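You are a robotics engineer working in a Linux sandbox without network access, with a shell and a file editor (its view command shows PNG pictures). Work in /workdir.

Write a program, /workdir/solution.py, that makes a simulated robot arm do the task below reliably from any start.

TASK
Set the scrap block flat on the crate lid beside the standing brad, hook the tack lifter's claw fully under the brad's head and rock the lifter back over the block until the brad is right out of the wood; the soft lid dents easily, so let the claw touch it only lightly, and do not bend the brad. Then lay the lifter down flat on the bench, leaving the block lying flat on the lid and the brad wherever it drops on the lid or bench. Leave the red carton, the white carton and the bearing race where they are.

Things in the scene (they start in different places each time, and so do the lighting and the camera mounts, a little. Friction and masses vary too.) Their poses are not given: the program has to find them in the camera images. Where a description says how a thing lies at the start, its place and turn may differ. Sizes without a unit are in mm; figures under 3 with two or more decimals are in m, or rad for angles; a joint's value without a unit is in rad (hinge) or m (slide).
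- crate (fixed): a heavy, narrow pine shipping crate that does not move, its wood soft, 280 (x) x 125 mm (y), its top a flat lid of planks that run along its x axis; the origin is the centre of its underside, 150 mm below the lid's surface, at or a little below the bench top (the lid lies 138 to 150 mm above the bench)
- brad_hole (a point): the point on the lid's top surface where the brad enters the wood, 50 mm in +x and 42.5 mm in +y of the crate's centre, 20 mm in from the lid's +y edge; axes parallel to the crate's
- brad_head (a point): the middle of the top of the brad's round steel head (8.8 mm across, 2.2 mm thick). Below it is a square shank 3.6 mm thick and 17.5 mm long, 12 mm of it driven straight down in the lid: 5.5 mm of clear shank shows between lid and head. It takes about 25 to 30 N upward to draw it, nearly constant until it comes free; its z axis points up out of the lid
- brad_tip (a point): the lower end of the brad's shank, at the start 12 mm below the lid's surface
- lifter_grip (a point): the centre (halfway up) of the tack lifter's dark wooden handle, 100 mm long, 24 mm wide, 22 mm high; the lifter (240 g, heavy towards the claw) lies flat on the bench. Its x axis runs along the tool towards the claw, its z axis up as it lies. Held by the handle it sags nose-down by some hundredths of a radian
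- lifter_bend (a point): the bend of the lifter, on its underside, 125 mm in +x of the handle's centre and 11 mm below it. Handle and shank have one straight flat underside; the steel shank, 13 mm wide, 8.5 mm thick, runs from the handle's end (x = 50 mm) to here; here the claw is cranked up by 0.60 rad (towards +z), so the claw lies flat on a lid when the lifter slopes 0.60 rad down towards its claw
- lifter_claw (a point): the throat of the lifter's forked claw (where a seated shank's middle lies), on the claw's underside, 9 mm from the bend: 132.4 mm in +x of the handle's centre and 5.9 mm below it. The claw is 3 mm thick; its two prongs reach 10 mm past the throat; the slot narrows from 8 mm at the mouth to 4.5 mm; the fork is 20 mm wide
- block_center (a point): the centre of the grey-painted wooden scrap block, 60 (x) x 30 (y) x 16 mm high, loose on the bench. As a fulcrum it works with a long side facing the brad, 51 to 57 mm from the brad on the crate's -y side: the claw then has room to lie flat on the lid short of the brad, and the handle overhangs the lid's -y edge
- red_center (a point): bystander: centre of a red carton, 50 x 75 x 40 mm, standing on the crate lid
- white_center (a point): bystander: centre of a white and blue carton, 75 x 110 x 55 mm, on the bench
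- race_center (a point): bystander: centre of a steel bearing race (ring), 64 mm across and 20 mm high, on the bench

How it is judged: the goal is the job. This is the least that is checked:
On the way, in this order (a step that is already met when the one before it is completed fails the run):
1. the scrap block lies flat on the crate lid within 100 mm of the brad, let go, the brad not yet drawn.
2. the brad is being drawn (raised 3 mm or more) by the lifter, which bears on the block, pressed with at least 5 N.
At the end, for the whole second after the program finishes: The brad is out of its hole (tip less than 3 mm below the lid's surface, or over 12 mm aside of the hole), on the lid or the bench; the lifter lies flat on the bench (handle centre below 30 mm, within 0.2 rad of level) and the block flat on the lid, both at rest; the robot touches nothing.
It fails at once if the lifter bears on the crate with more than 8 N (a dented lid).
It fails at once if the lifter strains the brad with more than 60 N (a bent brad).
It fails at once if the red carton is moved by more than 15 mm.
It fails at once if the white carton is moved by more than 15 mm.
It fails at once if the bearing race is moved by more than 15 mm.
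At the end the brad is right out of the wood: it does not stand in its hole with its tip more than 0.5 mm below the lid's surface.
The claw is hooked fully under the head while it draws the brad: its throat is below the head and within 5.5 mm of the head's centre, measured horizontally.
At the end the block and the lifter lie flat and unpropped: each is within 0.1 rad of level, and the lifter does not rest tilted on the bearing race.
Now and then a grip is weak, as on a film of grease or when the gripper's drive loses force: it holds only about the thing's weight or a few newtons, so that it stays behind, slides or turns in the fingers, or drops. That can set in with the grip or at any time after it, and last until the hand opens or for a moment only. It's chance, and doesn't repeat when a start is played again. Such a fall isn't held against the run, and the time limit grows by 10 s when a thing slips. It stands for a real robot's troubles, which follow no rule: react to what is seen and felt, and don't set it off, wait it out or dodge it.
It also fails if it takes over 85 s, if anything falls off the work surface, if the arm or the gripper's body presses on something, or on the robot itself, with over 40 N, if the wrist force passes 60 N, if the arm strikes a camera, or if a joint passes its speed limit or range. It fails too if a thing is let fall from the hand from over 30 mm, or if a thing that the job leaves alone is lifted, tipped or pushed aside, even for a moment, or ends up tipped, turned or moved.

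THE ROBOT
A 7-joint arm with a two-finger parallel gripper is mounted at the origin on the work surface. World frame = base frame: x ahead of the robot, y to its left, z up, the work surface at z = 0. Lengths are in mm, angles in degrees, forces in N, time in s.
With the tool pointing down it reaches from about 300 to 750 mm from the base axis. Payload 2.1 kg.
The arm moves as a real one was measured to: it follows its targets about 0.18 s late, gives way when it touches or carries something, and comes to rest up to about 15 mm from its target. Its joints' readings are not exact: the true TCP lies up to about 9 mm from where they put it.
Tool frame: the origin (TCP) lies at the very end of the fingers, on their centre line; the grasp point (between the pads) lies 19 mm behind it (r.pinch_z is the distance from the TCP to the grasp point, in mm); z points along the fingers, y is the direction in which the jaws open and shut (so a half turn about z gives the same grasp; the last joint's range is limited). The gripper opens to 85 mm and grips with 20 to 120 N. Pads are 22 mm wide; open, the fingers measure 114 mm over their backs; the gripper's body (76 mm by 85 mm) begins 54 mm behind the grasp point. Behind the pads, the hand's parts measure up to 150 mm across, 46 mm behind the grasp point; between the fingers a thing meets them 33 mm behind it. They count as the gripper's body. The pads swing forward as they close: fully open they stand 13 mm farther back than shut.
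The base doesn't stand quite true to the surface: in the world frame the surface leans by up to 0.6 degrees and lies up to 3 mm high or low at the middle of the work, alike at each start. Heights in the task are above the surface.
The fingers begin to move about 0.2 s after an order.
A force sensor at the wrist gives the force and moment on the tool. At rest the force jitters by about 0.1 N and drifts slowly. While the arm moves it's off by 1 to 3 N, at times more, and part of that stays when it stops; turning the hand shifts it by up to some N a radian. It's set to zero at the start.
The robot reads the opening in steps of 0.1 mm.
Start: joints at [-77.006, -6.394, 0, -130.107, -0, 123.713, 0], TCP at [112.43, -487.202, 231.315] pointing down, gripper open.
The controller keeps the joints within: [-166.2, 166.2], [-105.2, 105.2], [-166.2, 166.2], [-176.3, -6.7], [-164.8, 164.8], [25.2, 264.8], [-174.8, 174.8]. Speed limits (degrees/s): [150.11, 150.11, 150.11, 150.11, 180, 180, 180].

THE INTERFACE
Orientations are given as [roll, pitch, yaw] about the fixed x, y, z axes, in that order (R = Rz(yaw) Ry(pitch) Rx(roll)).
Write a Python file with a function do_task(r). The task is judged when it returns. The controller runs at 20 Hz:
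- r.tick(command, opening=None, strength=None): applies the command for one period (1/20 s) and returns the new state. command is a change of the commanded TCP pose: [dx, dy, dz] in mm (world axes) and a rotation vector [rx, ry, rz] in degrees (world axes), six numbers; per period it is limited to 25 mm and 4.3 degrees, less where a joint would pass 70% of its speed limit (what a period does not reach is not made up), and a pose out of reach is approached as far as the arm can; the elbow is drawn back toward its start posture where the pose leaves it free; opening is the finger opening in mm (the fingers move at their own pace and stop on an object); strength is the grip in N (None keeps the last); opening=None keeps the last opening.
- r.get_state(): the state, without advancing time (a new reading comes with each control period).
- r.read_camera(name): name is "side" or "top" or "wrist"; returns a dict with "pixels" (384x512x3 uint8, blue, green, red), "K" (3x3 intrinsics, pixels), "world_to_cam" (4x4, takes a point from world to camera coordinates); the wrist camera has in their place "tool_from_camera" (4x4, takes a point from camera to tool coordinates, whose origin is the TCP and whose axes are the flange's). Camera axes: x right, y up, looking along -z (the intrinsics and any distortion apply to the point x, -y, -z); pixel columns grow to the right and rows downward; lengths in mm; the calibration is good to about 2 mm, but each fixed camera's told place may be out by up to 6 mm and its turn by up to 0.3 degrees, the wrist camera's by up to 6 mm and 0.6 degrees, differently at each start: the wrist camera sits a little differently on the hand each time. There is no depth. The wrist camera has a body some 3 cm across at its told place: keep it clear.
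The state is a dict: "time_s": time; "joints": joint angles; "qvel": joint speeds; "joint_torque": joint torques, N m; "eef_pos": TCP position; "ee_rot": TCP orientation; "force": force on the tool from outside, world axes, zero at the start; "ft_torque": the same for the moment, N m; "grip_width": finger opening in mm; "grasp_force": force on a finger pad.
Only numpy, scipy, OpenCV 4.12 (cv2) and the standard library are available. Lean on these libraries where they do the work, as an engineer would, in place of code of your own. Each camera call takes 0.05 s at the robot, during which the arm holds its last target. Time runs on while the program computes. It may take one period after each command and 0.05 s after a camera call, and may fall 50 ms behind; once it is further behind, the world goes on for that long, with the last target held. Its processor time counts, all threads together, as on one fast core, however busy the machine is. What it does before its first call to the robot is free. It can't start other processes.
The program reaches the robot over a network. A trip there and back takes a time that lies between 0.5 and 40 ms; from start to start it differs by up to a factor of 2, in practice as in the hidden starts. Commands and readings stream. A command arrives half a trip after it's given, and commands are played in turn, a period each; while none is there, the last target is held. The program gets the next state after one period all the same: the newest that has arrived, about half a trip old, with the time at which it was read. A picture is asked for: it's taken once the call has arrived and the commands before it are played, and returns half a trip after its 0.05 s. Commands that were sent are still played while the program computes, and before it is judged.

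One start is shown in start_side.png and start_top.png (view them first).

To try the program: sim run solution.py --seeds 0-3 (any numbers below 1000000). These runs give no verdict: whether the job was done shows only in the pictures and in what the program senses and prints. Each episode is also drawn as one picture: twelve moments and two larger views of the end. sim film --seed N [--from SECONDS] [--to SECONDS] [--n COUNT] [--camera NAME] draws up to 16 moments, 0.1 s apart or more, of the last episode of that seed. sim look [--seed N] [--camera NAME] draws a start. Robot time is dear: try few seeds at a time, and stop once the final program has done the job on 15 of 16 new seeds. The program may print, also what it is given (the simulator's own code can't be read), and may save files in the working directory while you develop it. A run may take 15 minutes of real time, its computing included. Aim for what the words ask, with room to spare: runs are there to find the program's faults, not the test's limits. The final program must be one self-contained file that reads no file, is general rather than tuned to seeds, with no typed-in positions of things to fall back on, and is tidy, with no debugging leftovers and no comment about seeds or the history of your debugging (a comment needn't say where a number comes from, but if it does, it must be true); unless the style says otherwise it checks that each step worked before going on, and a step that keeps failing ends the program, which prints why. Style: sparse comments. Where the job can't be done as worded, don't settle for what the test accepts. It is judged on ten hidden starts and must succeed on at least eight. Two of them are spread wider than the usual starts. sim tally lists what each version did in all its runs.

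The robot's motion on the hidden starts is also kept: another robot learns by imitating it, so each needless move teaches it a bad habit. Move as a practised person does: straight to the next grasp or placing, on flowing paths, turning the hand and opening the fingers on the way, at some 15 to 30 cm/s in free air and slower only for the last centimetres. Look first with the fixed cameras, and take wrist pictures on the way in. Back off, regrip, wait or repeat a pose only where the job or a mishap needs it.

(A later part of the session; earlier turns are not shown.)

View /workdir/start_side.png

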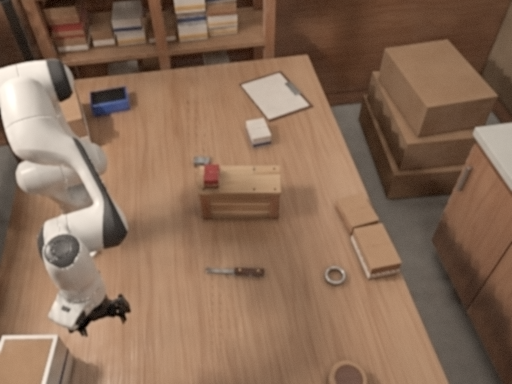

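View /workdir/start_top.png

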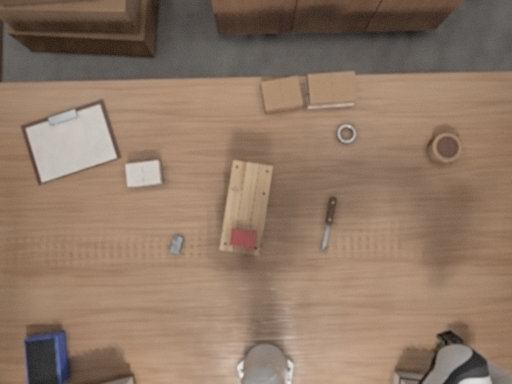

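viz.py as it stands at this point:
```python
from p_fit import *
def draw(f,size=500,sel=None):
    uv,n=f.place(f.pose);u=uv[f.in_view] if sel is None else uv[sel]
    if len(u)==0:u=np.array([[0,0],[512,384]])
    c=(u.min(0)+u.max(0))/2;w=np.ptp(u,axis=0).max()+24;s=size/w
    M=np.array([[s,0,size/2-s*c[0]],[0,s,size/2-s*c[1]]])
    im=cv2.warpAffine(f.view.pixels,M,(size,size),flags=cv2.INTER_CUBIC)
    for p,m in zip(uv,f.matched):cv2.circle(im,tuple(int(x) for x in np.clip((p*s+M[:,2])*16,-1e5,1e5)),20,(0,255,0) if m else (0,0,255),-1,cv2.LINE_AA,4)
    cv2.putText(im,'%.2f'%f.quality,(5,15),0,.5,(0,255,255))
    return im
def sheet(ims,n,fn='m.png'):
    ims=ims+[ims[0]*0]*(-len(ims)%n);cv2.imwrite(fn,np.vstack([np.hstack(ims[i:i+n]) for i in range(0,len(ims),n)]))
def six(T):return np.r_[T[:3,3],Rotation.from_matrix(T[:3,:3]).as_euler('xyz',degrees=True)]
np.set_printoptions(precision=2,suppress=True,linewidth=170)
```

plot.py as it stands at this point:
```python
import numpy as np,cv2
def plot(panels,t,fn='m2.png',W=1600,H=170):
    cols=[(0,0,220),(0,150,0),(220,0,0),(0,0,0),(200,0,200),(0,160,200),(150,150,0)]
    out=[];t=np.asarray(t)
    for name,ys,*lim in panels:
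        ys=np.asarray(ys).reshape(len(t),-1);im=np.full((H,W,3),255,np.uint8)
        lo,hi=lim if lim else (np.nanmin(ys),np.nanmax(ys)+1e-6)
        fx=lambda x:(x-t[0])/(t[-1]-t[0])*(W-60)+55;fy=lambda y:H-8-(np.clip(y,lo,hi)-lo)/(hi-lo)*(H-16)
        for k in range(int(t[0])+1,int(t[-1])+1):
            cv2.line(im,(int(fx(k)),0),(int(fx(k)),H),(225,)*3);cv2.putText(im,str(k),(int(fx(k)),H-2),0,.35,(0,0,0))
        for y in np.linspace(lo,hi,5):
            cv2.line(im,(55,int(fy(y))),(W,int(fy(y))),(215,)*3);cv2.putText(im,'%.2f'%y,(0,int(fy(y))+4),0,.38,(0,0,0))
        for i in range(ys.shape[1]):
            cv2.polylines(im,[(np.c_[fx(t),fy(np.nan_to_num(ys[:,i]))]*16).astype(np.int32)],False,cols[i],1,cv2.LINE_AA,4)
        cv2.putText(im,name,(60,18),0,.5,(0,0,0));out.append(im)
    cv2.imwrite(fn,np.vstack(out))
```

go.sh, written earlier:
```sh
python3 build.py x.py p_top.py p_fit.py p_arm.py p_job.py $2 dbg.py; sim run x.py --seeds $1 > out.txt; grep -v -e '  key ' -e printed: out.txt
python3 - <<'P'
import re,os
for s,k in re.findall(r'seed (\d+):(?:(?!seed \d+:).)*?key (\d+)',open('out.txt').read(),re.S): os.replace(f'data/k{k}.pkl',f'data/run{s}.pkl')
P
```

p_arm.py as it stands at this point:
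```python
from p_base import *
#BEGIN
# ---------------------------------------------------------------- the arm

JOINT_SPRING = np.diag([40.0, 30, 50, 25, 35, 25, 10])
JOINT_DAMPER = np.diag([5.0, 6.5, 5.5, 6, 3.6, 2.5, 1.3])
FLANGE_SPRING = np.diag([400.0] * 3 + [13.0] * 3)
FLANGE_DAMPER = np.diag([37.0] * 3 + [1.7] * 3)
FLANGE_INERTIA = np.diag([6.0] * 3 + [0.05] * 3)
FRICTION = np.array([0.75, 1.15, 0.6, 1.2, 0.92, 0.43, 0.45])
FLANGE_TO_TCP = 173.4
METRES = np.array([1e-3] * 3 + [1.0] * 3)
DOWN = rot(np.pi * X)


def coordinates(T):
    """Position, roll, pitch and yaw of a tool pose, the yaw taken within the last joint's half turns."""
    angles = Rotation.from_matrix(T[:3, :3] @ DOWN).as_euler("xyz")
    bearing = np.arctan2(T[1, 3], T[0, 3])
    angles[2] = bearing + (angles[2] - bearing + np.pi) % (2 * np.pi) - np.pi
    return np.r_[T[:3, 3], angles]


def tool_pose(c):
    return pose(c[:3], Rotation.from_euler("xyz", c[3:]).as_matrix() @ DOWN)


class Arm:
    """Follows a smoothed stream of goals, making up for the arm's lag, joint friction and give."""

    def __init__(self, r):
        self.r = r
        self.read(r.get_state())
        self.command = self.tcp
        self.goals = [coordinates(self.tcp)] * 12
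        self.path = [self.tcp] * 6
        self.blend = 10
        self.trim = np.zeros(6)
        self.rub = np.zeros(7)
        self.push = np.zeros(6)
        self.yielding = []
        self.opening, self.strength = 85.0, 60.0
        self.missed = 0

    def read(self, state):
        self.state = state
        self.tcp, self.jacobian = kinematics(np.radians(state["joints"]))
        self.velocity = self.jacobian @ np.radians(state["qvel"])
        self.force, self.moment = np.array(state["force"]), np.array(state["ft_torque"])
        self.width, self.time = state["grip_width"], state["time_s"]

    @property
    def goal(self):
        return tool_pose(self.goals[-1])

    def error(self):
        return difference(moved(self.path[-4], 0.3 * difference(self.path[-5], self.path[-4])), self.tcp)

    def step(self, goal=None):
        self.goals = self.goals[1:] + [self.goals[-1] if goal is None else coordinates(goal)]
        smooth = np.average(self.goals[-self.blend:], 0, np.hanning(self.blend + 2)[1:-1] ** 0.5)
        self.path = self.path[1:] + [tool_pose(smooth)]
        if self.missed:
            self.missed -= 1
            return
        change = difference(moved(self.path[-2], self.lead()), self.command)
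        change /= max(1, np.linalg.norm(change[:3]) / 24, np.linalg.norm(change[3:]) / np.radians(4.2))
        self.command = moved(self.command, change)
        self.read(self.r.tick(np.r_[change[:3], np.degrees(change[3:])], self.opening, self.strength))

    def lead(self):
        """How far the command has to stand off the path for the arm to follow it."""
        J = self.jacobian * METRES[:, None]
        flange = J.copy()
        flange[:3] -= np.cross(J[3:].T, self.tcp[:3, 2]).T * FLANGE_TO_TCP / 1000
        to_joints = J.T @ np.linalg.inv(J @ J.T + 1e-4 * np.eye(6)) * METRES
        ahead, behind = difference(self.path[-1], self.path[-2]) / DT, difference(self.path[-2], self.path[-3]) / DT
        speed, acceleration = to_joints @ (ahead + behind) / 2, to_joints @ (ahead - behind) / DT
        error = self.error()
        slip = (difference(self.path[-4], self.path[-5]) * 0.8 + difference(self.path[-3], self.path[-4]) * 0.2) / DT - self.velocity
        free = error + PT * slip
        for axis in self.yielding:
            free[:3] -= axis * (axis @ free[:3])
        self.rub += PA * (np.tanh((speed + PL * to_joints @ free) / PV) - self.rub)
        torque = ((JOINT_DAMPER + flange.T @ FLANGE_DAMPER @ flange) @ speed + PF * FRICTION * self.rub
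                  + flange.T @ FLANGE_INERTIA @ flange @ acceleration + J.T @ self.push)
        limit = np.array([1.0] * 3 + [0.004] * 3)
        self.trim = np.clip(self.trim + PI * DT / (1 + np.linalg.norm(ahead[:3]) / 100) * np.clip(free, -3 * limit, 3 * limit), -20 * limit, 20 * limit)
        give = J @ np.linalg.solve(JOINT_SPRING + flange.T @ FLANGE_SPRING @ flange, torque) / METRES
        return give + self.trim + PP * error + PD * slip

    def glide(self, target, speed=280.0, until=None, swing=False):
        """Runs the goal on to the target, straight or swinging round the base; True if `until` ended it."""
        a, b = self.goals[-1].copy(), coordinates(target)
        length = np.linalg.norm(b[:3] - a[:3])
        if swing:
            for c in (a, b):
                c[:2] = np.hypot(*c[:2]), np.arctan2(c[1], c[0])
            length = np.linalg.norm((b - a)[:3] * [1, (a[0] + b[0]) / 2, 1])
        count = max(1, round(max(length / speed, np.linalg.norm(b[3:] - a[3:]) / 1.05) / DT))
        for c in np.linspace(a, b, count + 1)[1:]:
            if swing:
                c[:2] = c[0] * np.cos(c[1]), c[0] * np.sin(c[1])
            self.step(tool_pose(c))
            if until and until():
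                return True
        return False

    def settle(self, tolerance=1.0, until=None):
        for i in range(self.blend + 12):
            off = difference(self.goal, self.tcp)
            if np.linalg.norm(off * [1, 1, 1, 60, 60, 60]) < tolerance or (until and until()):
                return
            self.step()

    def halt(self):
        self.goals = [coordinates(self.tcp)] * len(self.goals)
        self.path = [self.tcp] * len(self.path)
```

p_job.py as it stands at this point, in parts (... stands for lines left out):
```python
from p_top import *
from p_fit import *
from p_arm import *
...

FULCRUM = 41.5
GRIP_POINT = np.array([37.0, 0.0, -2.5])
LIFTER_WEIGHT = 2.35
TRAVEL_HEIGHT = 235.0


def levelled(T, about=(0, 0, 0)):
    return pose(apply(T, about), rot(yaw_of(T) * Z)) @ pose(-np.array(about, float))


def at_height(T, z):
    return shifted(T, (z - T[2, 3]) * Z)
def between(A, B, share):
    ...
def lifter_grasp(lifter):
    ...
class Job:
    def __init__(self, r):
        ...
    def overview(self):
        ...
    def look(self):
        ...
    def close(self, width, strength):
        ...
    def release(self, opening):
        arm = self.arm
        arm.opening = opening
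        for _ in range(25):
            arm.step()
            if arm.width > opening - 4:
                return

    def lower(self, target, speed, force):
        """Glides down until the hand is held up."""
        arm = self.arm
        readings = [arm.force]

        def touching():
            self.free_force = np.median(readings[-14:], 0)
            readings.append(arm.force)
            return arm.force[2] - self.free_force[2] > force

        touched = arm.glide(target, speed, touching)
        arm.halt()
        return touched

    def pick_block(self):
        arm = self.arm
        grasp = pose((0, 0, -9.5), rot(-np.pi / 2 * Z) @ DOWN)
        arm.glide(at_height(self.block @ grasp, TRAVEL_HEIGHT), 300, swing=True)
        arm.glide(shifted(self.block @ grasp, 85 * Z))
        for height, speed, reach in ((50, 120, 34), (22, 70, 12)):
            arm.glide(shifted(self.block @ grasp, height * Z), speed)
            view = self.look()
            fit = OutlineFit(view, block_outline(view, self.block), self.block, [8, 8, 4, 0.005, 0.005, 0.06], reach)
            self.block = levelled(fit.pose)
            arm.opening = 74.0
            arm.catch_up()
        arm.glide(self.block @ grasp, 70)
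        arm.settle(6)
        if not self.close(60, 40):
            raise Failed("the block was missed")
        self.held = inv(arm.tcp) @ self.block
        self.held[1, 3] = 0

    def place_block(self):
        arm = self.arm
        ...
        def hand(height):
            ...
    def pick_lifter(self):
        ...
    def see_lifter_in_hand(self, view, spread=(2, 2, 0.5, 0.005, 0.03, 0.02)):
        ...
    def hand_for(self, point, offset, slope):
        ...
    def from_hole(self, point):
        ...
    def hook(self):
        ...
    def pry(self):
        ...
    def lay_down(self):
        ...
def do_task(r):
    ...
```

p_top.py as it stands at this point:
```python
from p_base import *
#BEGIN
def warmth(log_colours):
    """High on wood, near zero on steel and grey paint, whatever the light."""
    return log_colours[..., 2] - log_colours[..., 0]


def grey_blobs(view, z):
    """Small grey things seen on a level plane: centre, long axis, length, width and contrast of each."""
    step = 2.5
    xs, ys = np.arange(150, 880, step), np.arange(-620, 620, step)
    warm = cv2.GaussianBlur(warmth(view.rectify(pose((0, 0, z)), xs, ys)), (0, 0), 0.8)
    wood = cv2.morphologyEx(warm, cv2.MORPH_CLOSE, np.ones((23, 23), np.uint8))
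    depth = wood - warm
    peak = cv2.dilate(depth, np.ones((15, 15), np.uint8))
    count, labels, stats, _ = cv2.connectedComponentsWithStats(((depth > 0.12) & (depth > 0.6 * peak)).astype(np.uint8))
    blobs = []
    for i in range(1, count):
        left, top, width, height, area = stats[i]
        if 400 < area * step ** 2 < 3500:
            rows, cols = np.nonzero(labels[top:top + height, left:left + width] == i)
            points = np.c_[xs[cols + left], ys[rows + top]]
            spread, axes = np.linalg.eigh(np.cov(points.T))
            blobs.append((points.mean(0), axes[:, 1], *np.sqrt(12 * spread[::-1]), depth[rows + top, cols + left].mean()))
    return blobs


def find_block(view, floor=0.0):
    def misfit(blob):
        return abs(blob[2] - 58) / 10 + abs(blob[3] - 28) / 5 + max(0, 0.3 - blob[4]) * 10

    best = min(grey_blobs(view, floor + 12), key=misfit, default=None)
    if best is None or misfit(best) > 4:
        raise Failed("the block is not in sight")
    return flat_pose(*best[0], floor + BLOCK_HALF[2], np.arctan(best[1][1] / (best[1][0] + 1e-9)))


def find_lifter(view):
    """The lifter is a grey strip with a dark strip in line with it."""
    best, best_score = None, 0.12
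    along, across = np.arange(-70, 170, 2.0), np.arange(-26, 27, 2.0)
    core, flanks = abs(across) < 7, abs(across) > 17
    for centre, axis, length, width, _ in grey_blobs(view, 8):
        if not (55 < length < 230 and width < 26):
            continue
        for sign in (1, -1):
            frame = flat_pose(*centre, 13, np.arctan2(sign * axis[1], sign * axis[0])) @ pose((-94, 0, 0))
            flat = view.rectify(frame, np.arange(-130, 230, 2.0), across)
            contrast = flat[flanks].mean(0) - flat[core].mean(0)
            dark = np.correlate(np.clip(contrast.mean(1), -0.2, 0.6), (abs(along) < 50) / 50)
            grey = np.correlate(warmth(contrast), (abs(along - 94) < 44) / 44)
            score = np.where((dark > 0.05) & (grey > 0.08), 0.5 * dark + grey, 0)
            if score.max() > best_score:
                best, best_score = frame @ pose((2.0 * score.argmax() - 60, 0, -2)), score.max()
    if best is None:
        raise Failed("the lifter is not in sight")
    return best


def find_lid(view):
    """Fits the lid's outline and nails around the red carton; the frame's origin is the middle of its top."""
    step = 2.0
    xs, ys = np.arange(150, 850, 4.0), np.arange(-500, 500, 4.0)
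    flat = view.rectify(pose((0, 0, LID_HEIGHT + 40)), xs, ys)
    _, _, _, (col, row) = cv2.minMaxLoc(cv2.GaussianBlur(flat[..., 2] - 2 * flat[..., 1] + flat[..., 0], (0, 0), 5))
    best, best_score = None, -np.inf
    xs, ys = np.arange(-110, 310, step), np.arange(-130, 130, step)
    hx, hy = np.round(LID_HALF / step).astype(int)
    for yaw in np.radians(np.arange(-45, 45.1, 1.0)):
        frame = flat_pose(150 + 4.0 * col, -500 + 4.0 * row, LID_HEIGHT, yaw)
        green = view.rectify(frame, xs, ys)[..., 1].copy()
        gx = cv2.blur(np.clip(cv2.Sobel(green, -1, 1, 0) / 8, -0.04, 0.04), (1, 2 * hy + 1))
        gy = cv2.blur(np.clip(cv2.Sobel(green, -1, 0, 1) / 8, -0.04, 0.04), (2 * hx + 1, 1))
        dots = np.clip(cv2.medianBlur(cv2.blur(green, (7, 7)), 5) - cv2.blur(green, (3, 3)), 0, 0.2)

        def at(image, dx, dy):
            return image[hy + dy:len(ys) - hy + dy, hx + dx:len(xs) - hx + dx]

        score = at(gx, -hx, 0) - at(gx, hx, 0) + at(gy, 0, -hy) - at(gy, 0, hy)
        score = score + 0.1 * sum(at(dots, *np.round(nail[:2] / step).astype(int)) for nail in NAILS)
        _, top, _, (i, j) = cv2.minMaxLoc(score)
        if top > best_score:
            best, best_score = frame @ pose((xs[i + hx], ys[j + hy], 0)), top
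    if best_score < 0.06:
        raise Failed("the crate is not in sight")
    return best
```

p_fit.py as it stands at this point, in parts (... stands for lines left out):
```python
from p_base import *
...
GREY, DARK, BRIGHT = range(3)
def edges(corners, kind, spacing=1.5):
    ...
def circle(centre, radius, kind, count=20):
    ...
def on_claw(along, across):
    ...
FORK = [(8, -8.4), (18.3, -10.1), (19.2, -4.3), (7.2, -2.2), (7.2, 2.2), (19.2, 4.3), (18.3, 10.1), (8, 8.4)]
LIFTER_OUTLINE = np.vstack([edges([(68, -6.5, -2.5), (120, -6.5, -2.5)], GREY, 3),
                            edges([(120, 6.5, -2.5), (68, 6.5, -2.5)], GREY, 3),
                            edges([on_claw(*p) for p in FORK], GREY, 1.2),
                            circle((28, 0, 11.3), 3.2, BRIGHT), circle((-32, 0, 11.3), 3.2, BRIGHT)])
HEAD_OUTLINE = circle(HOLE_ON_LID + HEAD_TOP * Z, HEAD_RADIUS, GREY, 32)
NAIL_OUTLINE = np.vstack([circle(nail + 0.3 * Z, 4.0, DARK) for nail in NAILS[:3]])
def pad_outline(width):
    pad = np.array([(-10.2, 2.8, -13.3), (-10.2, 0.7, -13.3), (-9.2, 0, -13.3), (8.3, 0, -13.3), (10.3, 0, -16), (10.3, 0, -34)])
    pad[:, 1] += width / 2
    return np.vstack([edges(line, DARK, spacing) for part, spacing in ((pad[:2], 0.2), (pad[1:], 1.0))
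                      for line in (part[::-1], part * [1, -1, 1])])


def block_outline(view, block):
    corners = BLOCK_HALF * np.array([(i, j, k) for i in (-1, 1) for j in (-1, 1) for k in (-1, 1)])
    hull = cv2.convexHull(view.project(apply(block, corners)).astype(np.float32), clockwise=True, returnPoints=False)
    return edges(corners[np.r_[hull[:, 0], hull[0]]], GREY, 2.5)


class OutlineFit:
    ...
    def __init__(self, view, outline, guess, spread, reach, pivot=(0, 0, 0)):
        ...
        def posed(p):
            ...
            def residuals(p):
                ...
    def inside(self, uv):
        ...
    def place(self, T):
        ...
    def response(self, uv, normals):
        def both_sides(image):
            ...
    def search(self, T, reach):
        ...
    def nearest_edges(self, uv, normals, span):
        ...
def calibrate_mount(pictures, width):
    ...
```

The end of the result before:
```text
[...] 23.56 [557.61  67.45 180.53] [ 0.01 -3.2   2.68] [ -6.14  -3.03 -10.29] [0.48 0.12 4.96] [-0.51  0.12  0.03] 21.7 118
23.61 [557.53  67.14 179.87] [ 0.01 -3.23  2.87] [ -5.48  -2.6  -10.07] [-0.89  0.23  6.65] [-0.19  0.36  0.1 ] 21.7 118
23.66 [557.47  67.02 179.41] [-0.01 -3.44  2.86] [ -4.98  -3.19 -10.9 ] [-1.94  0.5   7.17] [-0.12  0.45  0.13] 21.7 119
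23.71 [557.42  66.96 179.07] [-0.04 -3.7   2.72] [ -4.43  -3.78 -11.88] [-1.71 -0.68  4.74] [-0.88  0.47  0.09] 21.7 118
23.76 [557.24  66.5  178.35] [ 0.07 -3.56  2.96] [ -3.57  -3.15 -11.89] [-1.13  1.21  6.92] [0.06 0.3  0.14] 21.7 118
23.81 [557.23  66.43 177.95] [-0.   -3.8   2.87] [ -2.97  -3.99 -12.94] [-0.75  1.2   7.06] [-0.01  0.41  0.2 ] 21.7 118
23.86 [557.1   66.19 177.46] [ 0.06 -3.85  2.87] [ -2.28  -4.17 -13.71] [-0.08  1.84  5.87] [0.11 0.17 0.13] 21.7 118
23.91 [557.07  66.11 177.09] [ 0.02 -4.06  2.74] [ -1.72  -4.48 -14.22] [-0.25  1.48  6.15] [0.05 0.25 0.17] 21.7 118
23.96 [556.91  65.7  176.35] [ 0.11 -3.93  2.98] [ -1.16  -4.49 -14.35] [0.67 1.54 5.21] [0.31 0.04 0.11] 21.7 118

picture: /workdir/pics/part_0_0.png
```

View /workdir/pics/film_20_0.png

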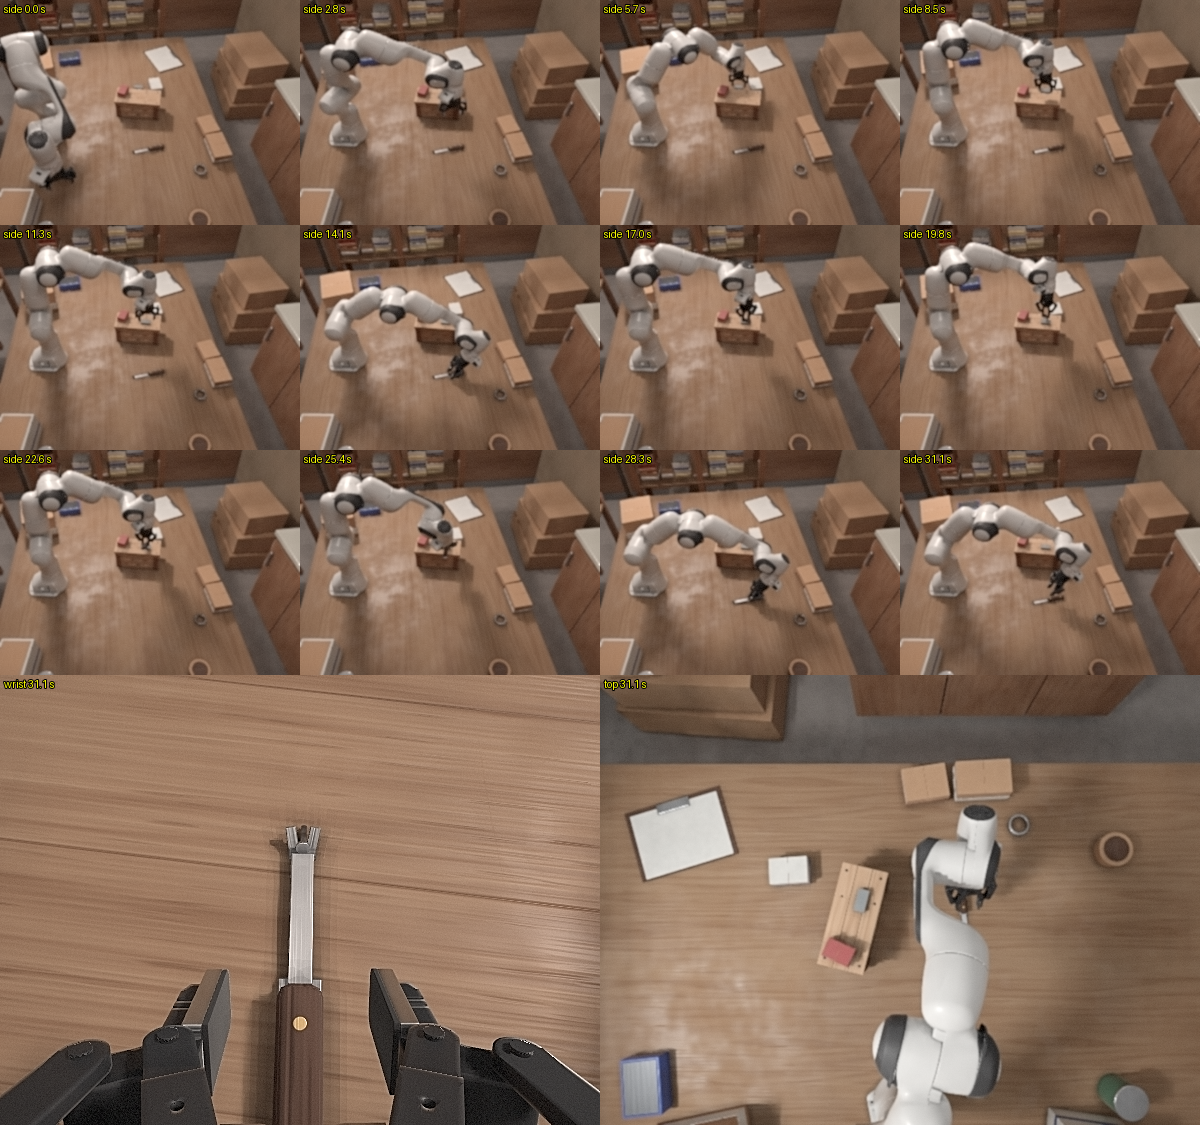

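```bash
cd /workdir; cat > pry.py <<'E'
import sys,pickle
from viz import *
from plot import plot
L=pickle.load(open(f'data/run{sys.argv[1]}.pkl','rb'))
S=[x[0] for x in L['t']];t=np.array([s['time_s'] for s in S]);T=np.array([kinematics(np.radians(s['joints']))[0] for s in S])
F=np.array([s['force'] for s in S]);M=np.array([s['ft_torque'] for s in S]);g=np.array([s['grasp_force'] for s in S])
a,b=map(float,sys.argv[2:4])
tp=lambda d:kinematics(np.radians(L['pics'][d['n']][3]['joints']))[0]
tm=lambda d:L['pics'][d['n']][3]['time_s']
d=[d for d in L['fits'] if 'in_hand' in d['who'] and len(d['outline'])==len(LIFTER_OUTLINE) and tm(d)>a+1][0];held=inv(tp(d))@d['pose'];mount=inv(tp(d))@d['cam']
free=(g>100)&((t<a)|(t>b))&(T[:,2,3]>40)
B=np.c_[np.ones(len(t)),T[:,:2,0],T[:,:2,2]];c=np.linalg.lstsq(B[free],np.c_[F,M][free])[0];W=np.c_[F,M]-B@c;print(W[free].std(0))
W[:,:3]=F-F[free].mean(0)
Lf=T@held;sens=np.array([apply(x,(0,0,-165)) for x in T]);piv=np.array([apply(x,(88,0,-11)) for x in Lf])
Mp=W[:,3:]+np.cross((sens-piv)/1000,W[:,:3]);k=(t>a)&(t<b)
ax=rot(Z*yaw_of(Lf[k][20]));th=np.array([apply(x,THROAT) for x in Lf])@ax
plot([('F fwd,left,up',(W[:,:3]@ax)[k]),('M about pivot',(Mp@ax)[k]),('slope',-np.arcsin(Lf[k,2,0])),('throat',th[k]-th[k][th[k][:,2].argmin()],-8,20)],t[k],H=260)
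E
python3 pry.py 0 19 25.3; cat > t8.py <<'E'
import pickle
from viz import *
L=pickle.load(open('data/run0.pkl','rb'));F=L['fits'];lid=F[7]['pose'];blk=F[8]['pose'];ims=[]
for i in (7,14,16,17):
    d=F[i];v=View(d['px'],d['K'],d['cam'])
    f=OutlineFit(v,np.vstack([HEAD_OUTLINE,NAIL_OUTLINE]) if i<17 else NAIL_OUTLINE,lid,[5,5,5,.005,.005,.02],14,HOLE_ON_LID)
    b=f.pose@inv(lid)@blk;g=OutlineFit(v,block_outline(v,b),b,[5,5,.1,.001,.001,.05],10)
    print(apply(f.pose,HOLE_ON_LID),six(inv(f.pose)@g.pose),apply(inv(f.pose)@F[max(i,15)]['pose'],THROAT)-HOLE_ON_LID)
E
python3 t8.py
```

View /workdir/m2.png

```text
[0.7  0.67 0.67 0.03 0.04 0.01]
[578.97 151.62 143.29] [ 49.44 -12.84   7.69   0.     0.    -0.03] [  1.09 -16.62  12.02]
[578.82 149.96 143.4 ] [ 49.66 -12.18   7.71   0.     0.     0.1 ] [  0.89 -14.95  11.93]
[578.27 150.67 144.91] [ 49.67 -12.05   7.72   0.     0.    -0.19] [ 0.72  0.34 -5.25]
[576.9  151.2  142.69] [ 49.51 -12.38   7.69   0.01   0.     0.41] [ 0.47  5.32 13.55]
```

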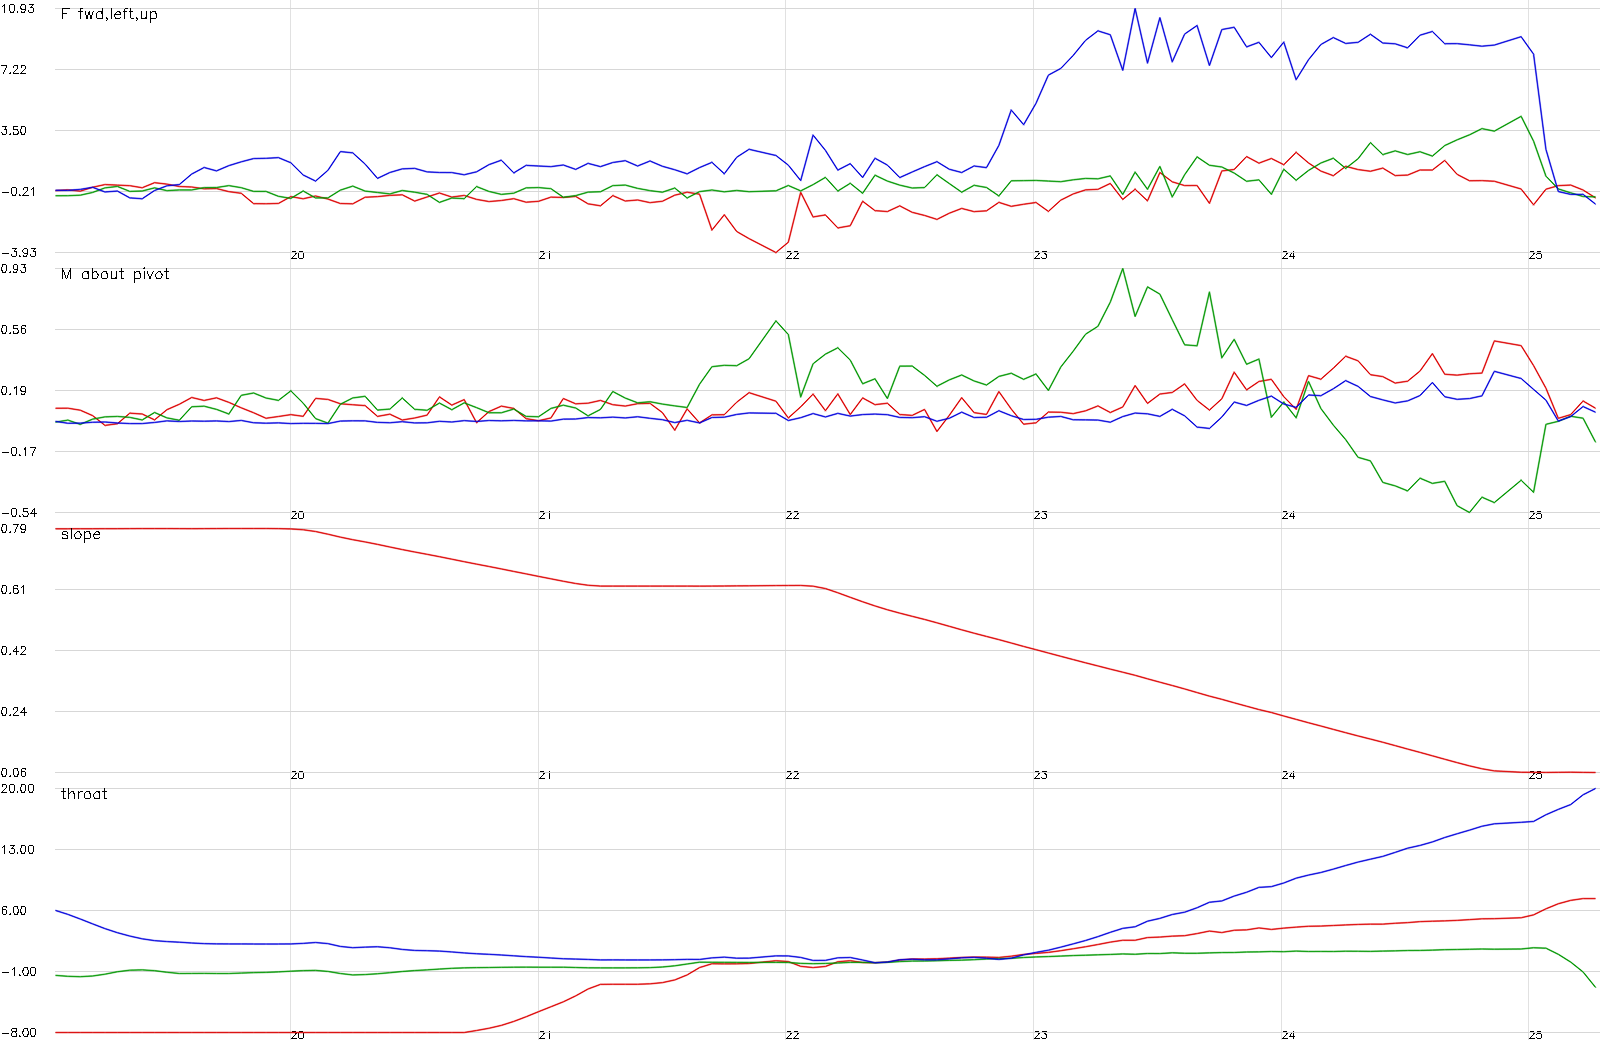

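```bash
cd /workdir; python3 - <<'E'
s=open('p_arm.py').read()
a=s.index("    def catch_up");b=s.index("    def halt")
s=s[:a]+s[b:]
s=s.replace('''    def step(self, goal=None):
''','''    def picture(self, camera):
        picture = self.r.read_camera(camera)
        self.read(self.r.get_state())
        self.interrupted = True
        return picture

    def step(self, goal=None):
        if self.interrupted:
            self.read(self.r.get_state())
            self.missed, self.interrupted = min(2, round((self.time - self.last_tick) / DT)), False
''').replace("self.missed, self.last_tick = 0, self.time","self.interrupted, self.missed, self.last_tick = False, 0, self.time\n        self.free_force = self.force")
s+='''
    def lower(self, target, speed, force):
        """Glides down until something holds the hand up; False if nothing does."""
        readings = [self.force] * 2

        def held_up():
            readings.append(self.force)
            self.free_force = np.median(readings[-24:max(3, len(readings) - 4)], 0)
            return min(readings[-1][2], readings[-2][2]) > self.free_force[2] + force and self.velocity[2] > -0.5 * speed

        touched = self.glide(target, speed, held_up)
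        self.halt()
        return touched

    def grip(self, strength):
        self.opening, self.strength, self.yielding = 0.0, strength, [self.tcp[:3, 1]]
        for i in range(30):
            before = self.width
            self.step()
            if i > 5 and abs(self.width - before) < 0.5:
                break
        self.yielding = []

    def release(self, opening):
        self.opening = opening
        for _ in range(25):
            self.step()
            if self.width > opening - 4:
                break
'''
open('p_arm.py','w').write(s)

s=open('p_top.py').read()
a=s.index("def find_block");b=s.index("def find_lifter")
s=s[:a]+'''def find_block(view, lid):
    """The block, lying flat on the bench or on the lid."""
    best, least = None, 4.0
    for floor in (0.0, lid[2, 3]):
        for centre, axis, length, width, contrast in grey_blobs(view, floor + 12):
            crossing = view.on_plane(view.project(np.r_[centre, floor + 12]), lid[2, 3] + 12)
            before_lid = np.all(abs(apply(inv(lid), crossing)[:2]) < LID_HALF)
            misfit = abs(length - 58) / 10 + abs(width - 29) / 5 + max(0, 0.3 - contrast) * 10
            if before_lid == (floor > 0) and misfit < least:
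                best, least = flat_pose(*centre, floor + BLOCK_HALF[2], np.arctan2(axis[1], axis[0])), misfit
    if best is None:
        raise Failed("the block is not in sight, lying flat")
    return best


def find_white_carton(view):
    """Points that cover the top of the white carton, and of anything like it."""
    xs, ys = np.arange(150, 900, 3.0), np.arange(-620, 620, 3.0)
    warm = cv2.GaussianBlur(warmth(view.rectify(pose((0, 0, 55)), xs, ys)), (0, 0), 0.8)
    palest = cv2.dilate(warm, np.ones((15, 15), np.uint8))
    _, labels = cv2.connectedComponents((warm < 0.6 * palest.min() + 0.4 * np.median(warm)).astype(np.uint8))
    rows, cols = np.nonzero(np.isin(labels, labels[palest < palest.min() + 0.1]) & (labels > 0))
    return np.c_[xs[cols], ys[rows], np.full(len(rows), 55)]


'''+s[b:]
open('p_top.py','w').write(s)

s=open('p_job.py').read()
s=s[:s.index("FULCRUM =")]+'''FULCRUM = 39.5  # from the brad to the block's near side: the shank meets the block before the claw meets the head
FULCRUM_PLAY = 2.2
SHORT_OF_BRAD = 6.5
GRIP_POINT = np.array([36.0, 0.0, 1.5])
LIFTER_WEIGHT = 2.35
TRAVEL_HEIGHT = 235.0
PICTURE_AGE = 0.045
TRIES = 3


class Mishap(Failed):
    """A step went wrong in a way that calls for a fresh grip."""


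'''+s[s.index("def levelled"):s.index("class Job")].replace("< 690","< 695")+'''def clearance(hand, points, half_size, centre=(0, 0)):
    """Least distance, seen from above, between the points and a rectangle that moves with the hand."""
    return (abs(apply(inv(hand), points)[:, :2] - centre) - half_size).max(1).min(initial=np.inf)


def block_grasp(block, lid, carton):
    """The block's frame, the hand's pose in it and the width gripped: by the ends, unless there is no room."""
    corners = [(x, y, 0) for x, y in LID_HALF * [(1, 1), (-1, 1), (-1, -1), (1, -1), (1, 1)]]
    crate = apply(lid, edges(corners, DARK, 4)[:, :3])
    choices = []
    for turn, width, preference in ((-np.pi / 2, 60, 4), (0, 30, 0)):
        grasp = pose((0, 0, -3), rot(turn * Z) @ DOWN)
        for frame in (block, block @ pose(rotation=rot(np.pi * Z))):
            hand = frame @ grasp
            room = 10 if block[2, 3] > 100 else min(
                10, clearance(hand, carton, (20, 32 + width / 2)), clearance(hand, crate, (20, 70)),
                clearance(hand, crate, (42, 42)), clearance(hand, crate, (18, 18), (-70, 0)))
            if abs(coordinates(hand)[5] - np.arctan2(hand[1, 3], hand[0, 3])) < 2.9:
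                choices.append((room + preference - abs(yaw_of(inv(lid) @ frame)), frame, grasp, width))
    return max(choices, key=lambda choice: choice[0])[1:]


def persist(step, recover):
    for tries_left in reversed(range(TRIES)):
        try:
            return step()
        except Mishap as mishap:
            if not tries_left:
                raise
            print(f"Trying again: {mishap}")
            recover()


class Job:
    def __init__(self, r):
        self.arm = Arm(r)
        self.first_picture, self.mount = self.arm.picture("wrist"), None
        top = self.overview()
        self.lid, self.lifter, self.carton = find_lid(top), find_lifter(top), find_white_carton(top)
        self.block = find_block(top, self.lid)
        self.seat = None  # the block's pose on the lid
        self.held = None  # the gripped thing's pose in the hand
        self.as_gripped = None

    # -------- seeing

    def overview(self, camera="top"):
        picture = self.arm.picture(camera)
        return View(picture["pixels"], picture["K"], inv(np.array(picture["world_to_cam"])))

    def look(self):
        arm = self.arm
        picture = arm.picture("wrist")
        if self.mount is None:
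            self.mount = calibrate_mount([self.first_picture, picture], arm.width)
        return View(picture["pixels"], picture["K"], moved(arm.tcp, -PICTURE_AGE * arm.velocity) @ self.mount)

    def hand_in(self, view):
        return view.camera @ inv(self.mount)

    def see_lid(self, view, doubt, with_block=False):
        outline = np.vstack([HEAD_OUTLINE, NAIL_OUTLINE])
        if with_block:
            outline = np.vstack([outline, block_outline(view, self.lid @ self.seat, self.seat)])
        fit = OutlineFit(view, outline, self.lid, [doubt, doubt, doubt / 2, 0.004, 0.004, doubt / 300], 4 * doubt, HOLE_ON_LID)
        if fit.matched.sum() < 14:
            raise Mishap("the brad and the lid's nails are not in sight")
        self.lid = levelled(fit.pose, HOLE_ON_LID)

    def see_seat(self, view, guess):
        block = at_height(levelled(guess), self.lid[2, 3] + BLOCK_HALF[2])
        fit = OutlineFit(view, block_outline(view, block), block, [3, 3, 0.1, 0.002, 0.002, 0.05], 16)
        self.block = levelled(fit.pose)
        seat = inv(self.lid) @ self.block
        aside, ahead, _ = apply(inv(seat), HOLE_ON_LID)
        self.fulcrum = ahead - BLOCK_HALF[1]
        print("seat", round(aside, 1), round(self.fulcrum, 1), round(yaw_of(seat), 3), round(fit.quality, 2)) #DEV
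        in_place = abs(self.fulcrum - FULCRUM) < FULCRUM_PLAY and abs(aside) < 12 and abs(yaw_of(seat)) < 0.12
        self.seat = seat if in_place and fit.quality > 0.3 else None

    def see_lifter_in_hand(self, view):
        hand = self.hand_in(view)
        fit = OutlineFit(view, LIFTER_OUTLINE, hand @ self.held, [2, 2, 0.5, 0.005, 0.03, 0.02], 8, GRIP_POINT)
        held = inv(hand) @ fit.pose
        print("held", apply(held, GRIP_POINT).round(1), apply(held, TIPS).round(1), np.arcsin(held[2, 0]).round(3), round(fit.quality, 2), round(self.arm.width, 1)) #DEV
        if self.as_gripped is None:
            self.as_gripped = held
        crept = np.linalg.norm(apply(held, TIPS) - apply(self.as_gripped, TIPS))
        if self.arm.width < 18 or fit.quality < 0.5 or crept > 8:
            raise Mishap("the lifter slipped in the fingers")
        self.held = held

    def search(self, find):
        """Finds a thing that got away: from where the hand is, or else with the arm out of the top camera's way."""
        arm = self.arm
        arm.settle(5)
        for view in (self.look, self.overview):
            try:
                return find(view())
            except Failed:
                pass
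        high = at_height(arm.goal, TRAVEL_HEIGHT + 20)
        bearing = np.copysign(0.8, -high[1, 3])
        arm.glide(high)
        arm.glide(pose(rot(bearing * Z) @ (400, 0, high[2, 3]), rot(-0.7 * Z) @ DOWN), swing=True)
        arm.settle(30)
        return find(self.overview())

    # -------- the block

    def set_block(self):
        while_needed = self.seat is None
        if while_needed:
            persist(lambda: self.place_block(self.pick_block()), self.recover_block)

    def pick_block(self):
        arm = self.arm
        self.block, grasp, width = block_grasp(self.block, self.lid, self.carton)
        if np.linalg.norm((self.block - arm.goal)[:2, 3]) > 40:
            if arm.goal[2, 3] < TRAVEL_HEIGHT - 20:
                arm.glide(at_height(arm.goal, TRAVEL_HEIGHT))
            arm.glide(at_height(self.block @ grasp, TRAVEL_HEIGHT), 290, swing=True)
            arm.glide(shifted(self.block @ grasp, 80 * Z))
        for height, speed, reach in ((50, 120, 34), (20, 70, 14)):
            if arm.goal[2, 3] > self.block[2, 3] + 5:
                arm.glide(shifted(self.block @ grasp, height * Z), speed)
                view = self.look()
                fit = OutlineFit(view, block_outline(view, self.block), self.block, [8, 8, 4, 0.005, 0.005, 0.06], reach)
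                if fit.quality < 0.4:
                    raise Mishap("the block is not where it was seen")
                self.block, arm.opening = levelled(fit.pose), width + 14.0
        arm.glide(self.block @ grasp, 60)
        arm.settle(5)
        arm.grip(40)
        self.held = inv(arm.tcp) @ self.block
        self.held[1, 3] = 0
        return width

    def place_block(self, width):
        arm = self.arm
        seat = pose(HOLE_ON_LID + (0, -FULCRUM - BLOCK_HALF[1], BLOCK_HALF[2]))

        def hand(height):
            return shifted(self.lid @ seat @ inv(self.held), height * Z)

        def carry(target, speed=280):
            if arm.glide(target, speed, lambda: abs(arm.width - width) > 5):
                raise Mishap("the block is not in the fingers")

        if np.linalg.norm((hand(0) - arm.goal)[:2, 3]) > 25:
            carry(at_height(arm.goal, self.lid[2, 3] + 80))
            carry(hand(55))
        for height, speed, doubt in ((24, 80, 8), (9, 40, 3)):
            carry(hand(height), speed)
            view = self.look()
            self.see_lid(view, doubt)
            block = self.hand_in(view) @ self.held
            fit = OutlineFit(view, block_outline(view, block), block, [3, 3, 0.5, 0.005, 0.005, 0.02], 14)
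            if fit.quality > 0.3:
                self.held = inv(self.hand_in(view)) @ fit.pose
        carry(hand(4), 25)
        touched = arm.lower(hand(-14), 12, 1.5)
        print("block z by touch", (arm.tcp @ self.held - self.lid)[2, 3].round(1)) #DEV
        arm.release(width + 20)
        view = self.look()
        self.see_lid(view, 3)
        self.see_seat(view, arm.tcp @ self.held)
        if self.seat is None:
            raise Mishap("the block is off its place")

    def recover_block(self):
        arm = self.arm
        if arm.opening == 0 and arm.width > 25 and arm.state["grasp_force"] > 5:
            arm.lower(at_height(arm.goal, -10), 40, 3)
        arm.release(80)
        if arm.goal[2, 3] < TRAVEL_HEIGHT - 30:
            arm.glide(shifted(arm.goal, 50 * Z), 200)
        self.block = self.search(lambda view: find_block(view, self.lid))

    # -------- the lifter

    def hand_for(self, point, offset, slope):
        """The hand's pose that puts a point of the lifter at an offset from the hole."""
        lifter = self.lid @ pose(HOLE_ON_LID + offset, rot(np.pi / 2 * Z) @ rot(slope * Y)) @ pose(-point)
        return lifter @ inv(self.held)

    def from_hole(self, point):
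        return apply(inv(self.lid) @ self.arm.tcp @ self.held, point) - HOLE_ON_LID

    def entry_slope(self):
        """The least slope at which the shank clears the block while the prongs touch down short of the brad."""
        for dip in np.arange(0.04, 0.26, 0.01):
            if 19 * np.sin(dip) + (self.fulcrum - SHORT_OF_BRAD - 19 * np.cos(dip)) * np.tan(CRANK + dip) > 17.5:
                break
        return CRANK + dip

    def carry_lifter(self, target, speed=280):
        if self.arm.glide(target, speed, lambda: self.arm.width < 18):
            raise Mishap("the lifter is not in the fingers")

    def pick_lifter(self):
        arm = self.arm
        grasp = lifter_grasp(self.lifter)
        if np.linalg.norm((self.lifter @ grasp - arm.goal)[:2, 3]) > 80:
            arm.glide(at_height(arm.goal, self.lid[2, 3] + 70), 240)
            arm.opening = 48.0
            arm.glide(at_height(between(arm.goal, self.lifter @ grasp, 0.65), arm.goal[2, 3] - 15))
        arm.glide(shifted(self.lifter @ grasp, 75 * Z))
        for height, speed, reach in ((46, 100, 34), (20, 60, 12)):
            arm.glide(shifted(self.lifter @ grasp, height * Z), speed)
            fit = OutlineFit(self.look(), LIFTER_OUTLINE, self.lifter, [8, 8, 5, 0.005, 0.005, 0.06], reach, (70, 0, 0))
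            if fit.quality < 0.45:
                raise Mishap("the lifter is not where it was seen")
            self.lifter = levelled(fit.pose, GRIP_POINT)
        arm.glide(self.lifter @ grasp, 55)
        arm.settle(4)
        arm.grip(120)
        self.held, self.as_gripped = inv(arm.tcp) @ self.lifter, None
        self.held[1, 3] = 0
        self.see_lifter_in_hand(self.look())

    def bring_lifter(self):
        arm = self.arm
        above = self.hand_for(TIPS, (0, -SHORT_OF_BRAD - 4, 42), self.entry_slope())
        arm.push[2] = LIFTER_WEIGHT
        self.carry_lifter(shifted(arm.goal, 30 * Z), 200)
        self.carry_lifter(at_height(between(arm.goal, above, 0.2), self.lid[2, 3] + 65))
        self.carry_lifter(above)

    def hook(self):
        """Touches the prongs down short of the brad and slides them under its head; True if the throat is home."""
        arm = self.arm

        def entry(height):
            return self.hand_for(TIPS, (0, -SHORT_OF_BRAD, height), self.entry_slope())

        for height, speed, doubt in ((17, 60, 5), (7, 25, 2)):
            self.carry_lifter(entry(height), speed)
            view = self.look()
            self.see_lifter_in_hand(view)
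            self.see_lid(view, doubt, with_block=True)
        arm.glide(entry(4), 12)
        if not arm.lower(entry(-10), 7, 1.0):
            raise Mishap("the claw did not meet the lid")
        height = self.from_hole(TIPS)[2]
        print("touch", arm.time, self.from_hole(TIPS).round(1)) #DEV
        arm.blend, arm.yielding = 4, [Z]
        give = np.array([0, 0, height - 0.3])
        for ahead in np.arange(-SHORT_OF_BRAD, 15, 0.5):
            felt = (arm.force - arm.free_force) @ self.lid[:3, :3]
            give[0] += 0.05 * (felt[0] - np.clip(felt[0], -1, 1))
            give[2] += 0.08 * np.clip(felt[2] - 1.3, -1, 5)
            slope = np.interp(ahead, (2 - SHORT_OF_BRAD, 11), (self.entry_slope(), CRANK + 0.01))
            arm.step(self.hand_for(TIPS, give + ahead * Y, slope))
            if felt[1] < -4:
                break
        arm.halt()
        view = self.look()
        self.see_lifter_in_hand(view)
        self.see_lid(view, 2, with_block=True)
        print("seated", arm.time, ahead, self.from_hole(THROAT).round(1), give.round(1), felt.round(1)) #DEV
        return np.linalg.norm(self.from_hole(THROAT)[:2]) < 2.8

    def pry(self):
        """Rocks the lifter back, pressing down only once the block carries it and the heel is off the lid."""
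        arm = self.arm
        start = self.from_hole(THROAT)
        arm.yielding = [X, Y, Z]
        for slope in np.r_[np.arange(CRANK, 0.05, -0.012), [0.05] * 3]:
            rock = CRANK - slope
            heel = 2 * BLOCK_HALF[2] - 1 - (self.fulcrum - 9 * np.cos(rock)) * np.tan(slope)
            arm.push[2] = LIFTER_WEIGHT - np.interp(heel, (1, 4), (0, 8))
            arm.step(self.hand_for(THROAT, start + (max(heel, 0) + 9 * np.sin(rock)) * Z, slope))
        arm.push[2] = LIFTER_WEIGHT
        view = self.look()
        self.see_lifter_in_hand(view)
        print("pried", arm.time, (self.from_hole(THROAT) - start).round(1)) #DEV
        arm.halt()
        arm.blend, arm.yielding = 10, []
        return self.head_in_fork(view) or not self.brad_stands()

    def head_in_fork(self, view):
        claw = self.hand_in(view) @ self.held @ pose(on_claw(0, 0), rot(-CRANK * Y))
        if view.project(apply(claw, 18 * X))[1] < 2:
            return False
        slot = warmth(view.rectify(claw, [9.5, 10.5, 11.5, 17, 18], [-0.7, 0, 0.7])).mean(0)
        print("slot", slot.round(2)) #DEV
        return slot[:3].mean() < 0.55 * slot[3:].mean()

    def brad_stands(self):
        """Moves the claw aside and looks for a head at any height over the hole."""
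        arm = self.arm
        arm.glide(shifted(arm.goal, 15 * Z), 80)
        arm.glide(self.hand_for(TIPS, (24, -15, 45), 0.15), 120)
        arm.settle(10)
        view = self.look()
        self.see_lid(view, 3, with_block=True)
        fits = [OutlineFit(view, HEAD_OUTLINE, shifted(self.lid, lift * Z), [0.5, 0.5, 1.5, 0, 0, 0], 2) for lift in range(0, 13, 3)]
        print("stands", [fit.quality for fit in fits]) #DEV
        return max(fit.quality for fit in fits) > 0.55

    def unhook(self):
        arm = self.arm
        arm.halt()
        arm.push[2], arm.blend = LIFTER_WEIGHT, 6
        _, ahead, height = self.from_hole(TIPS)
        if ahead > 2 - SHORT_OF_BRAD and height < 32:
            arm.yielding = [Z]
            arm.glide(self.hand_for(TIPS, (0, min(ahead, 8), 1.5), CRANK + 0.05), 40)
            arm.glide(self.hand_for(TIPS, (0, -SHORT_OF_BRAD, 1.5), self.entry_slope()), 15)
        arm.yielding = []
        arm.glide(self.hand_for(TIPS, (0, -SHORT_OF_BRAD - 2, max(height, 25)), self.entry_slope()), 60)
        arm.settle(2)
        arm.halt()
        arm.blend = 10

    def draw_brad(self):
        self.set_block()
        self.pick_lifter()
        self.bring_lifter()
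        for _ in range(TRIES):
            if self.hook() and self.pry():
                return
            print("The claw did not take the brad")
            self.unhook()
            self.check_seat()
            if self.seat is None:
                raise Mishap("the block has shifted")
        raise Mishap("the claw keeps missing the brad")

    def check_seat(self):
        view = self.look()
        self.see_lid(view, 2)
        self.see_seat(view, self.lid @ self.seat)

    def put_back(self):
        """Returns a lifter that sits askew in the fingers, letting the bench turn it level."""
        arm = self.arm
        rest = self.lifter @ lifter_grasp(self.lifter)

        def lost():
            return arm.width < 5

        if np.linalg.norm((rest - arm.goal)[:2, 3]) > 60:
            height = max(arm.goal[2, 3], self.lid[2, 3] + 130)
            for target in (at_height(arm.goal, height), at_height(between(arm.goal, rest, 0.75), height - 30), shifted(rest, 100 * Z)):
                if arm.glide(target, 240, lost):
                    return
        arm.glide(shifted(rest, min(60, arm.goal[2, 3] - rest[2, 3]) * Z), 100)
        if arm.lower(shifted(rest, -15 * Z), 35, 2) and arm.tcp[2, 3] > rest[2, 3] + 6:
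            arm.strength = 20.0
            arm.lower(shifted(rest, -8 * Z), 30, 12)

    def recover_lifter(self):
        arm = self.arm
        if arm.opening == 0:
            if arm.width > 5 and np.linalg.norm(self.from_hole(TIPS)) < 35:
                self.unhook()
                if self.seat is not None:
                    self.check_seat()
            arm.blend, arm.yielding = 10, []
            if arm.width > 5:
                self.put_back()
            arm.push[2] = 0
            arm.release(48)
        arm.glide(shifted(arm.goal, 70 * Z), 200)
        self.lifter = self.search(find_lifter)

    def lay_down(self):
        """Goes down nose first, so that the bench takes the brad out of the fork, then draws back and levels."""
        arm = self.arm

        def hand(ahead, height, slope):
            return self.lifter @ pose(BEND + (ahead, 0, height), rot(slope * Y)) @ pose(-BEND) @ inv(self.held)

        self.carry_lifter(shifted(arm.goal, 45 * Z), 150)
        self.carry_lifter(at_height(between(arm.goal, hand(8, 55, 0.55), 0.7), arm.goal[2, 3] + 10))
        self.carry_lifter(hand(8, 55, 0.55))
        self.carry_lifter(hand(8, 28, 0.75), 100)
        self.see_lifter_in_hand(self.look())
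        self.carry_lifter(hand(8, 8, 0.82), 45)
        self.carry_lifter(hand(-14, 8, 0.82), 70)
        self.carry_lifter(hand(-16, 8, 0.02), 150)
        if not arm.lower(hand(-16, -18, 0.02), 20, 3):
            raise Mishap("the lifter did not meet the bench")

    def finish(self):
        arm = self.arm
        try:
            self.lay_down()
        except Mishap as mishap:
            print(f"On the way to the bench, {mishap}")
            if arm.width > 5:
                self.put_back()
        arm.push[2] = 0
        arm.release(48)
        arm.glide(shifted(arm.goal, 70 * Z), 200)
        self.search(find_lifter)


def do_task(r):
    try:
        job = Job(r)
        persist(job.draw_brad, job.recover_lifter)
        job.finish()
        print("The brad is out and the lifter lies on the bench")
    except Failed as reason:
        print(f"Stopped: {reason}")
'''
s=s.replace("""        while_needed = self.seat is None
        if while_needed:""","        if self.seat is None:").replace("touched = arm.lower(hand(-14)","arm.lower(hand(-14)").replace("""            if not tries_left:
                raise
""","""            if not tries_left:
                raise Failed(f"{mishap}, after {TRIES} tries") from None
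""")
open('p_job.py','w').write(s)
s=open('p_fit.py').read()
s=s.replace("def block_outline(view, block):",'def block_outline(view, block, frame=np.eye(4)):').replace("edges(corners[np.r_[hull[:, 0], hull[0]]], GREY","edges(apply(frame, corners[np.r_[hull[:, 0], hull[0]]]), GREY")
open('p_fit.py','w').write(s)
E
bash go.sh 3-4
```

```text
seed 3: ran (30.47 s, 0.17 s of it while the program computed)
  peaks (forces smoothed over 0.04 s; joint_speed as a share of its limit): {'wrist_N': 35.03, 'joint_speed': 0.56}
    block z by touch 5.5
    seat -0.1 41.0 -0.008 0.79
    held [0.6 0.1 0.3] [-90.5   0.2  51.8] 0.497 0.87 21.1
    held [ 0.8 -0.1  0.1] [-90.    0.1  52.2] 0.505 0.66 21.1
    held [ 0.7  0.1 -0. ] [-90.1   0.1  52. ] 0.503 0.69 21.1
    touch 18.325 [ 0.1 -5.8 -2. ]
    held [ 0.6 -0.1 -0.1] [-90.3   0.4  51.9] 0.503 0.73 21.1
    seated 20.5333 14.5 [ 0.1 -0.3 -2.4] [ 0.   0.  -1.7] [-0.3 -3.7  3. ]
    held [ 0.4 -0.  -0.1] [-91.1   0.2  50.8] 0.491 0.74 21.1
    pried 22.9917 [-1.9  4.9 18.1]
    slot [0.07 0.08 0.07 0.41 0.41]
    held [ 0.5  0.  -0.2] [-90.1   0.1  52.2] 0.508 0.79 21.1
    The brad is out and the lifter lies on the bench
seed 4: ran (30.36 s, 0.37 s of it while the program computed)
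  peaks (forces smoothed over 0.04 s; joint_speed as a share of its limit): {'wrist_N': 7.29, 'joint_speed': 0.54}
    block z by touch 5.0
    seat -0.6 38.4 0.006 0.48
    held [0.2 0.  0.5] [-86.6  -0.1  59. ] 0.576 0.9 21.3
    held [0.7 0.2 0. ] [-86.    0.1  58.7] 0.578 0.59 21.3
    held [ 0.7  0.4 -0. ] [-86.    0.2  58.6] 0.577 0.62 21.3
    touch 18.5667 [ 0.7 -7.4 -3. ]
    held [ 0.8  0.4 -0.2] [-85.8   0.2  58.7] 0.58 0.66 21.3
    seated 20.7833 14.5 [ 0.3  0.1 -3.4] [-0.   0.  -2.7] [-1.  -1.8  2.4]
    held [ 0.6  0.3 -0.2] [-86.4   0.2  58.1] 0.574 0.65 21.3
    pried 23.2417 [-2.2  5.  17.1]
    slot [0.06 0.07 0.07 0.41 0.42]
    held [0.2 0.1 0.2] [-86.1   0.   59.4] 0.585 0.85 21.3
    The brad is out and the lifter lies on the bench
seed 3 drawn, picture: /workdir/pics/film_22_3.png
seed 4 drawn, picture: /workdir/pics/film_22_4.png
2 run
```

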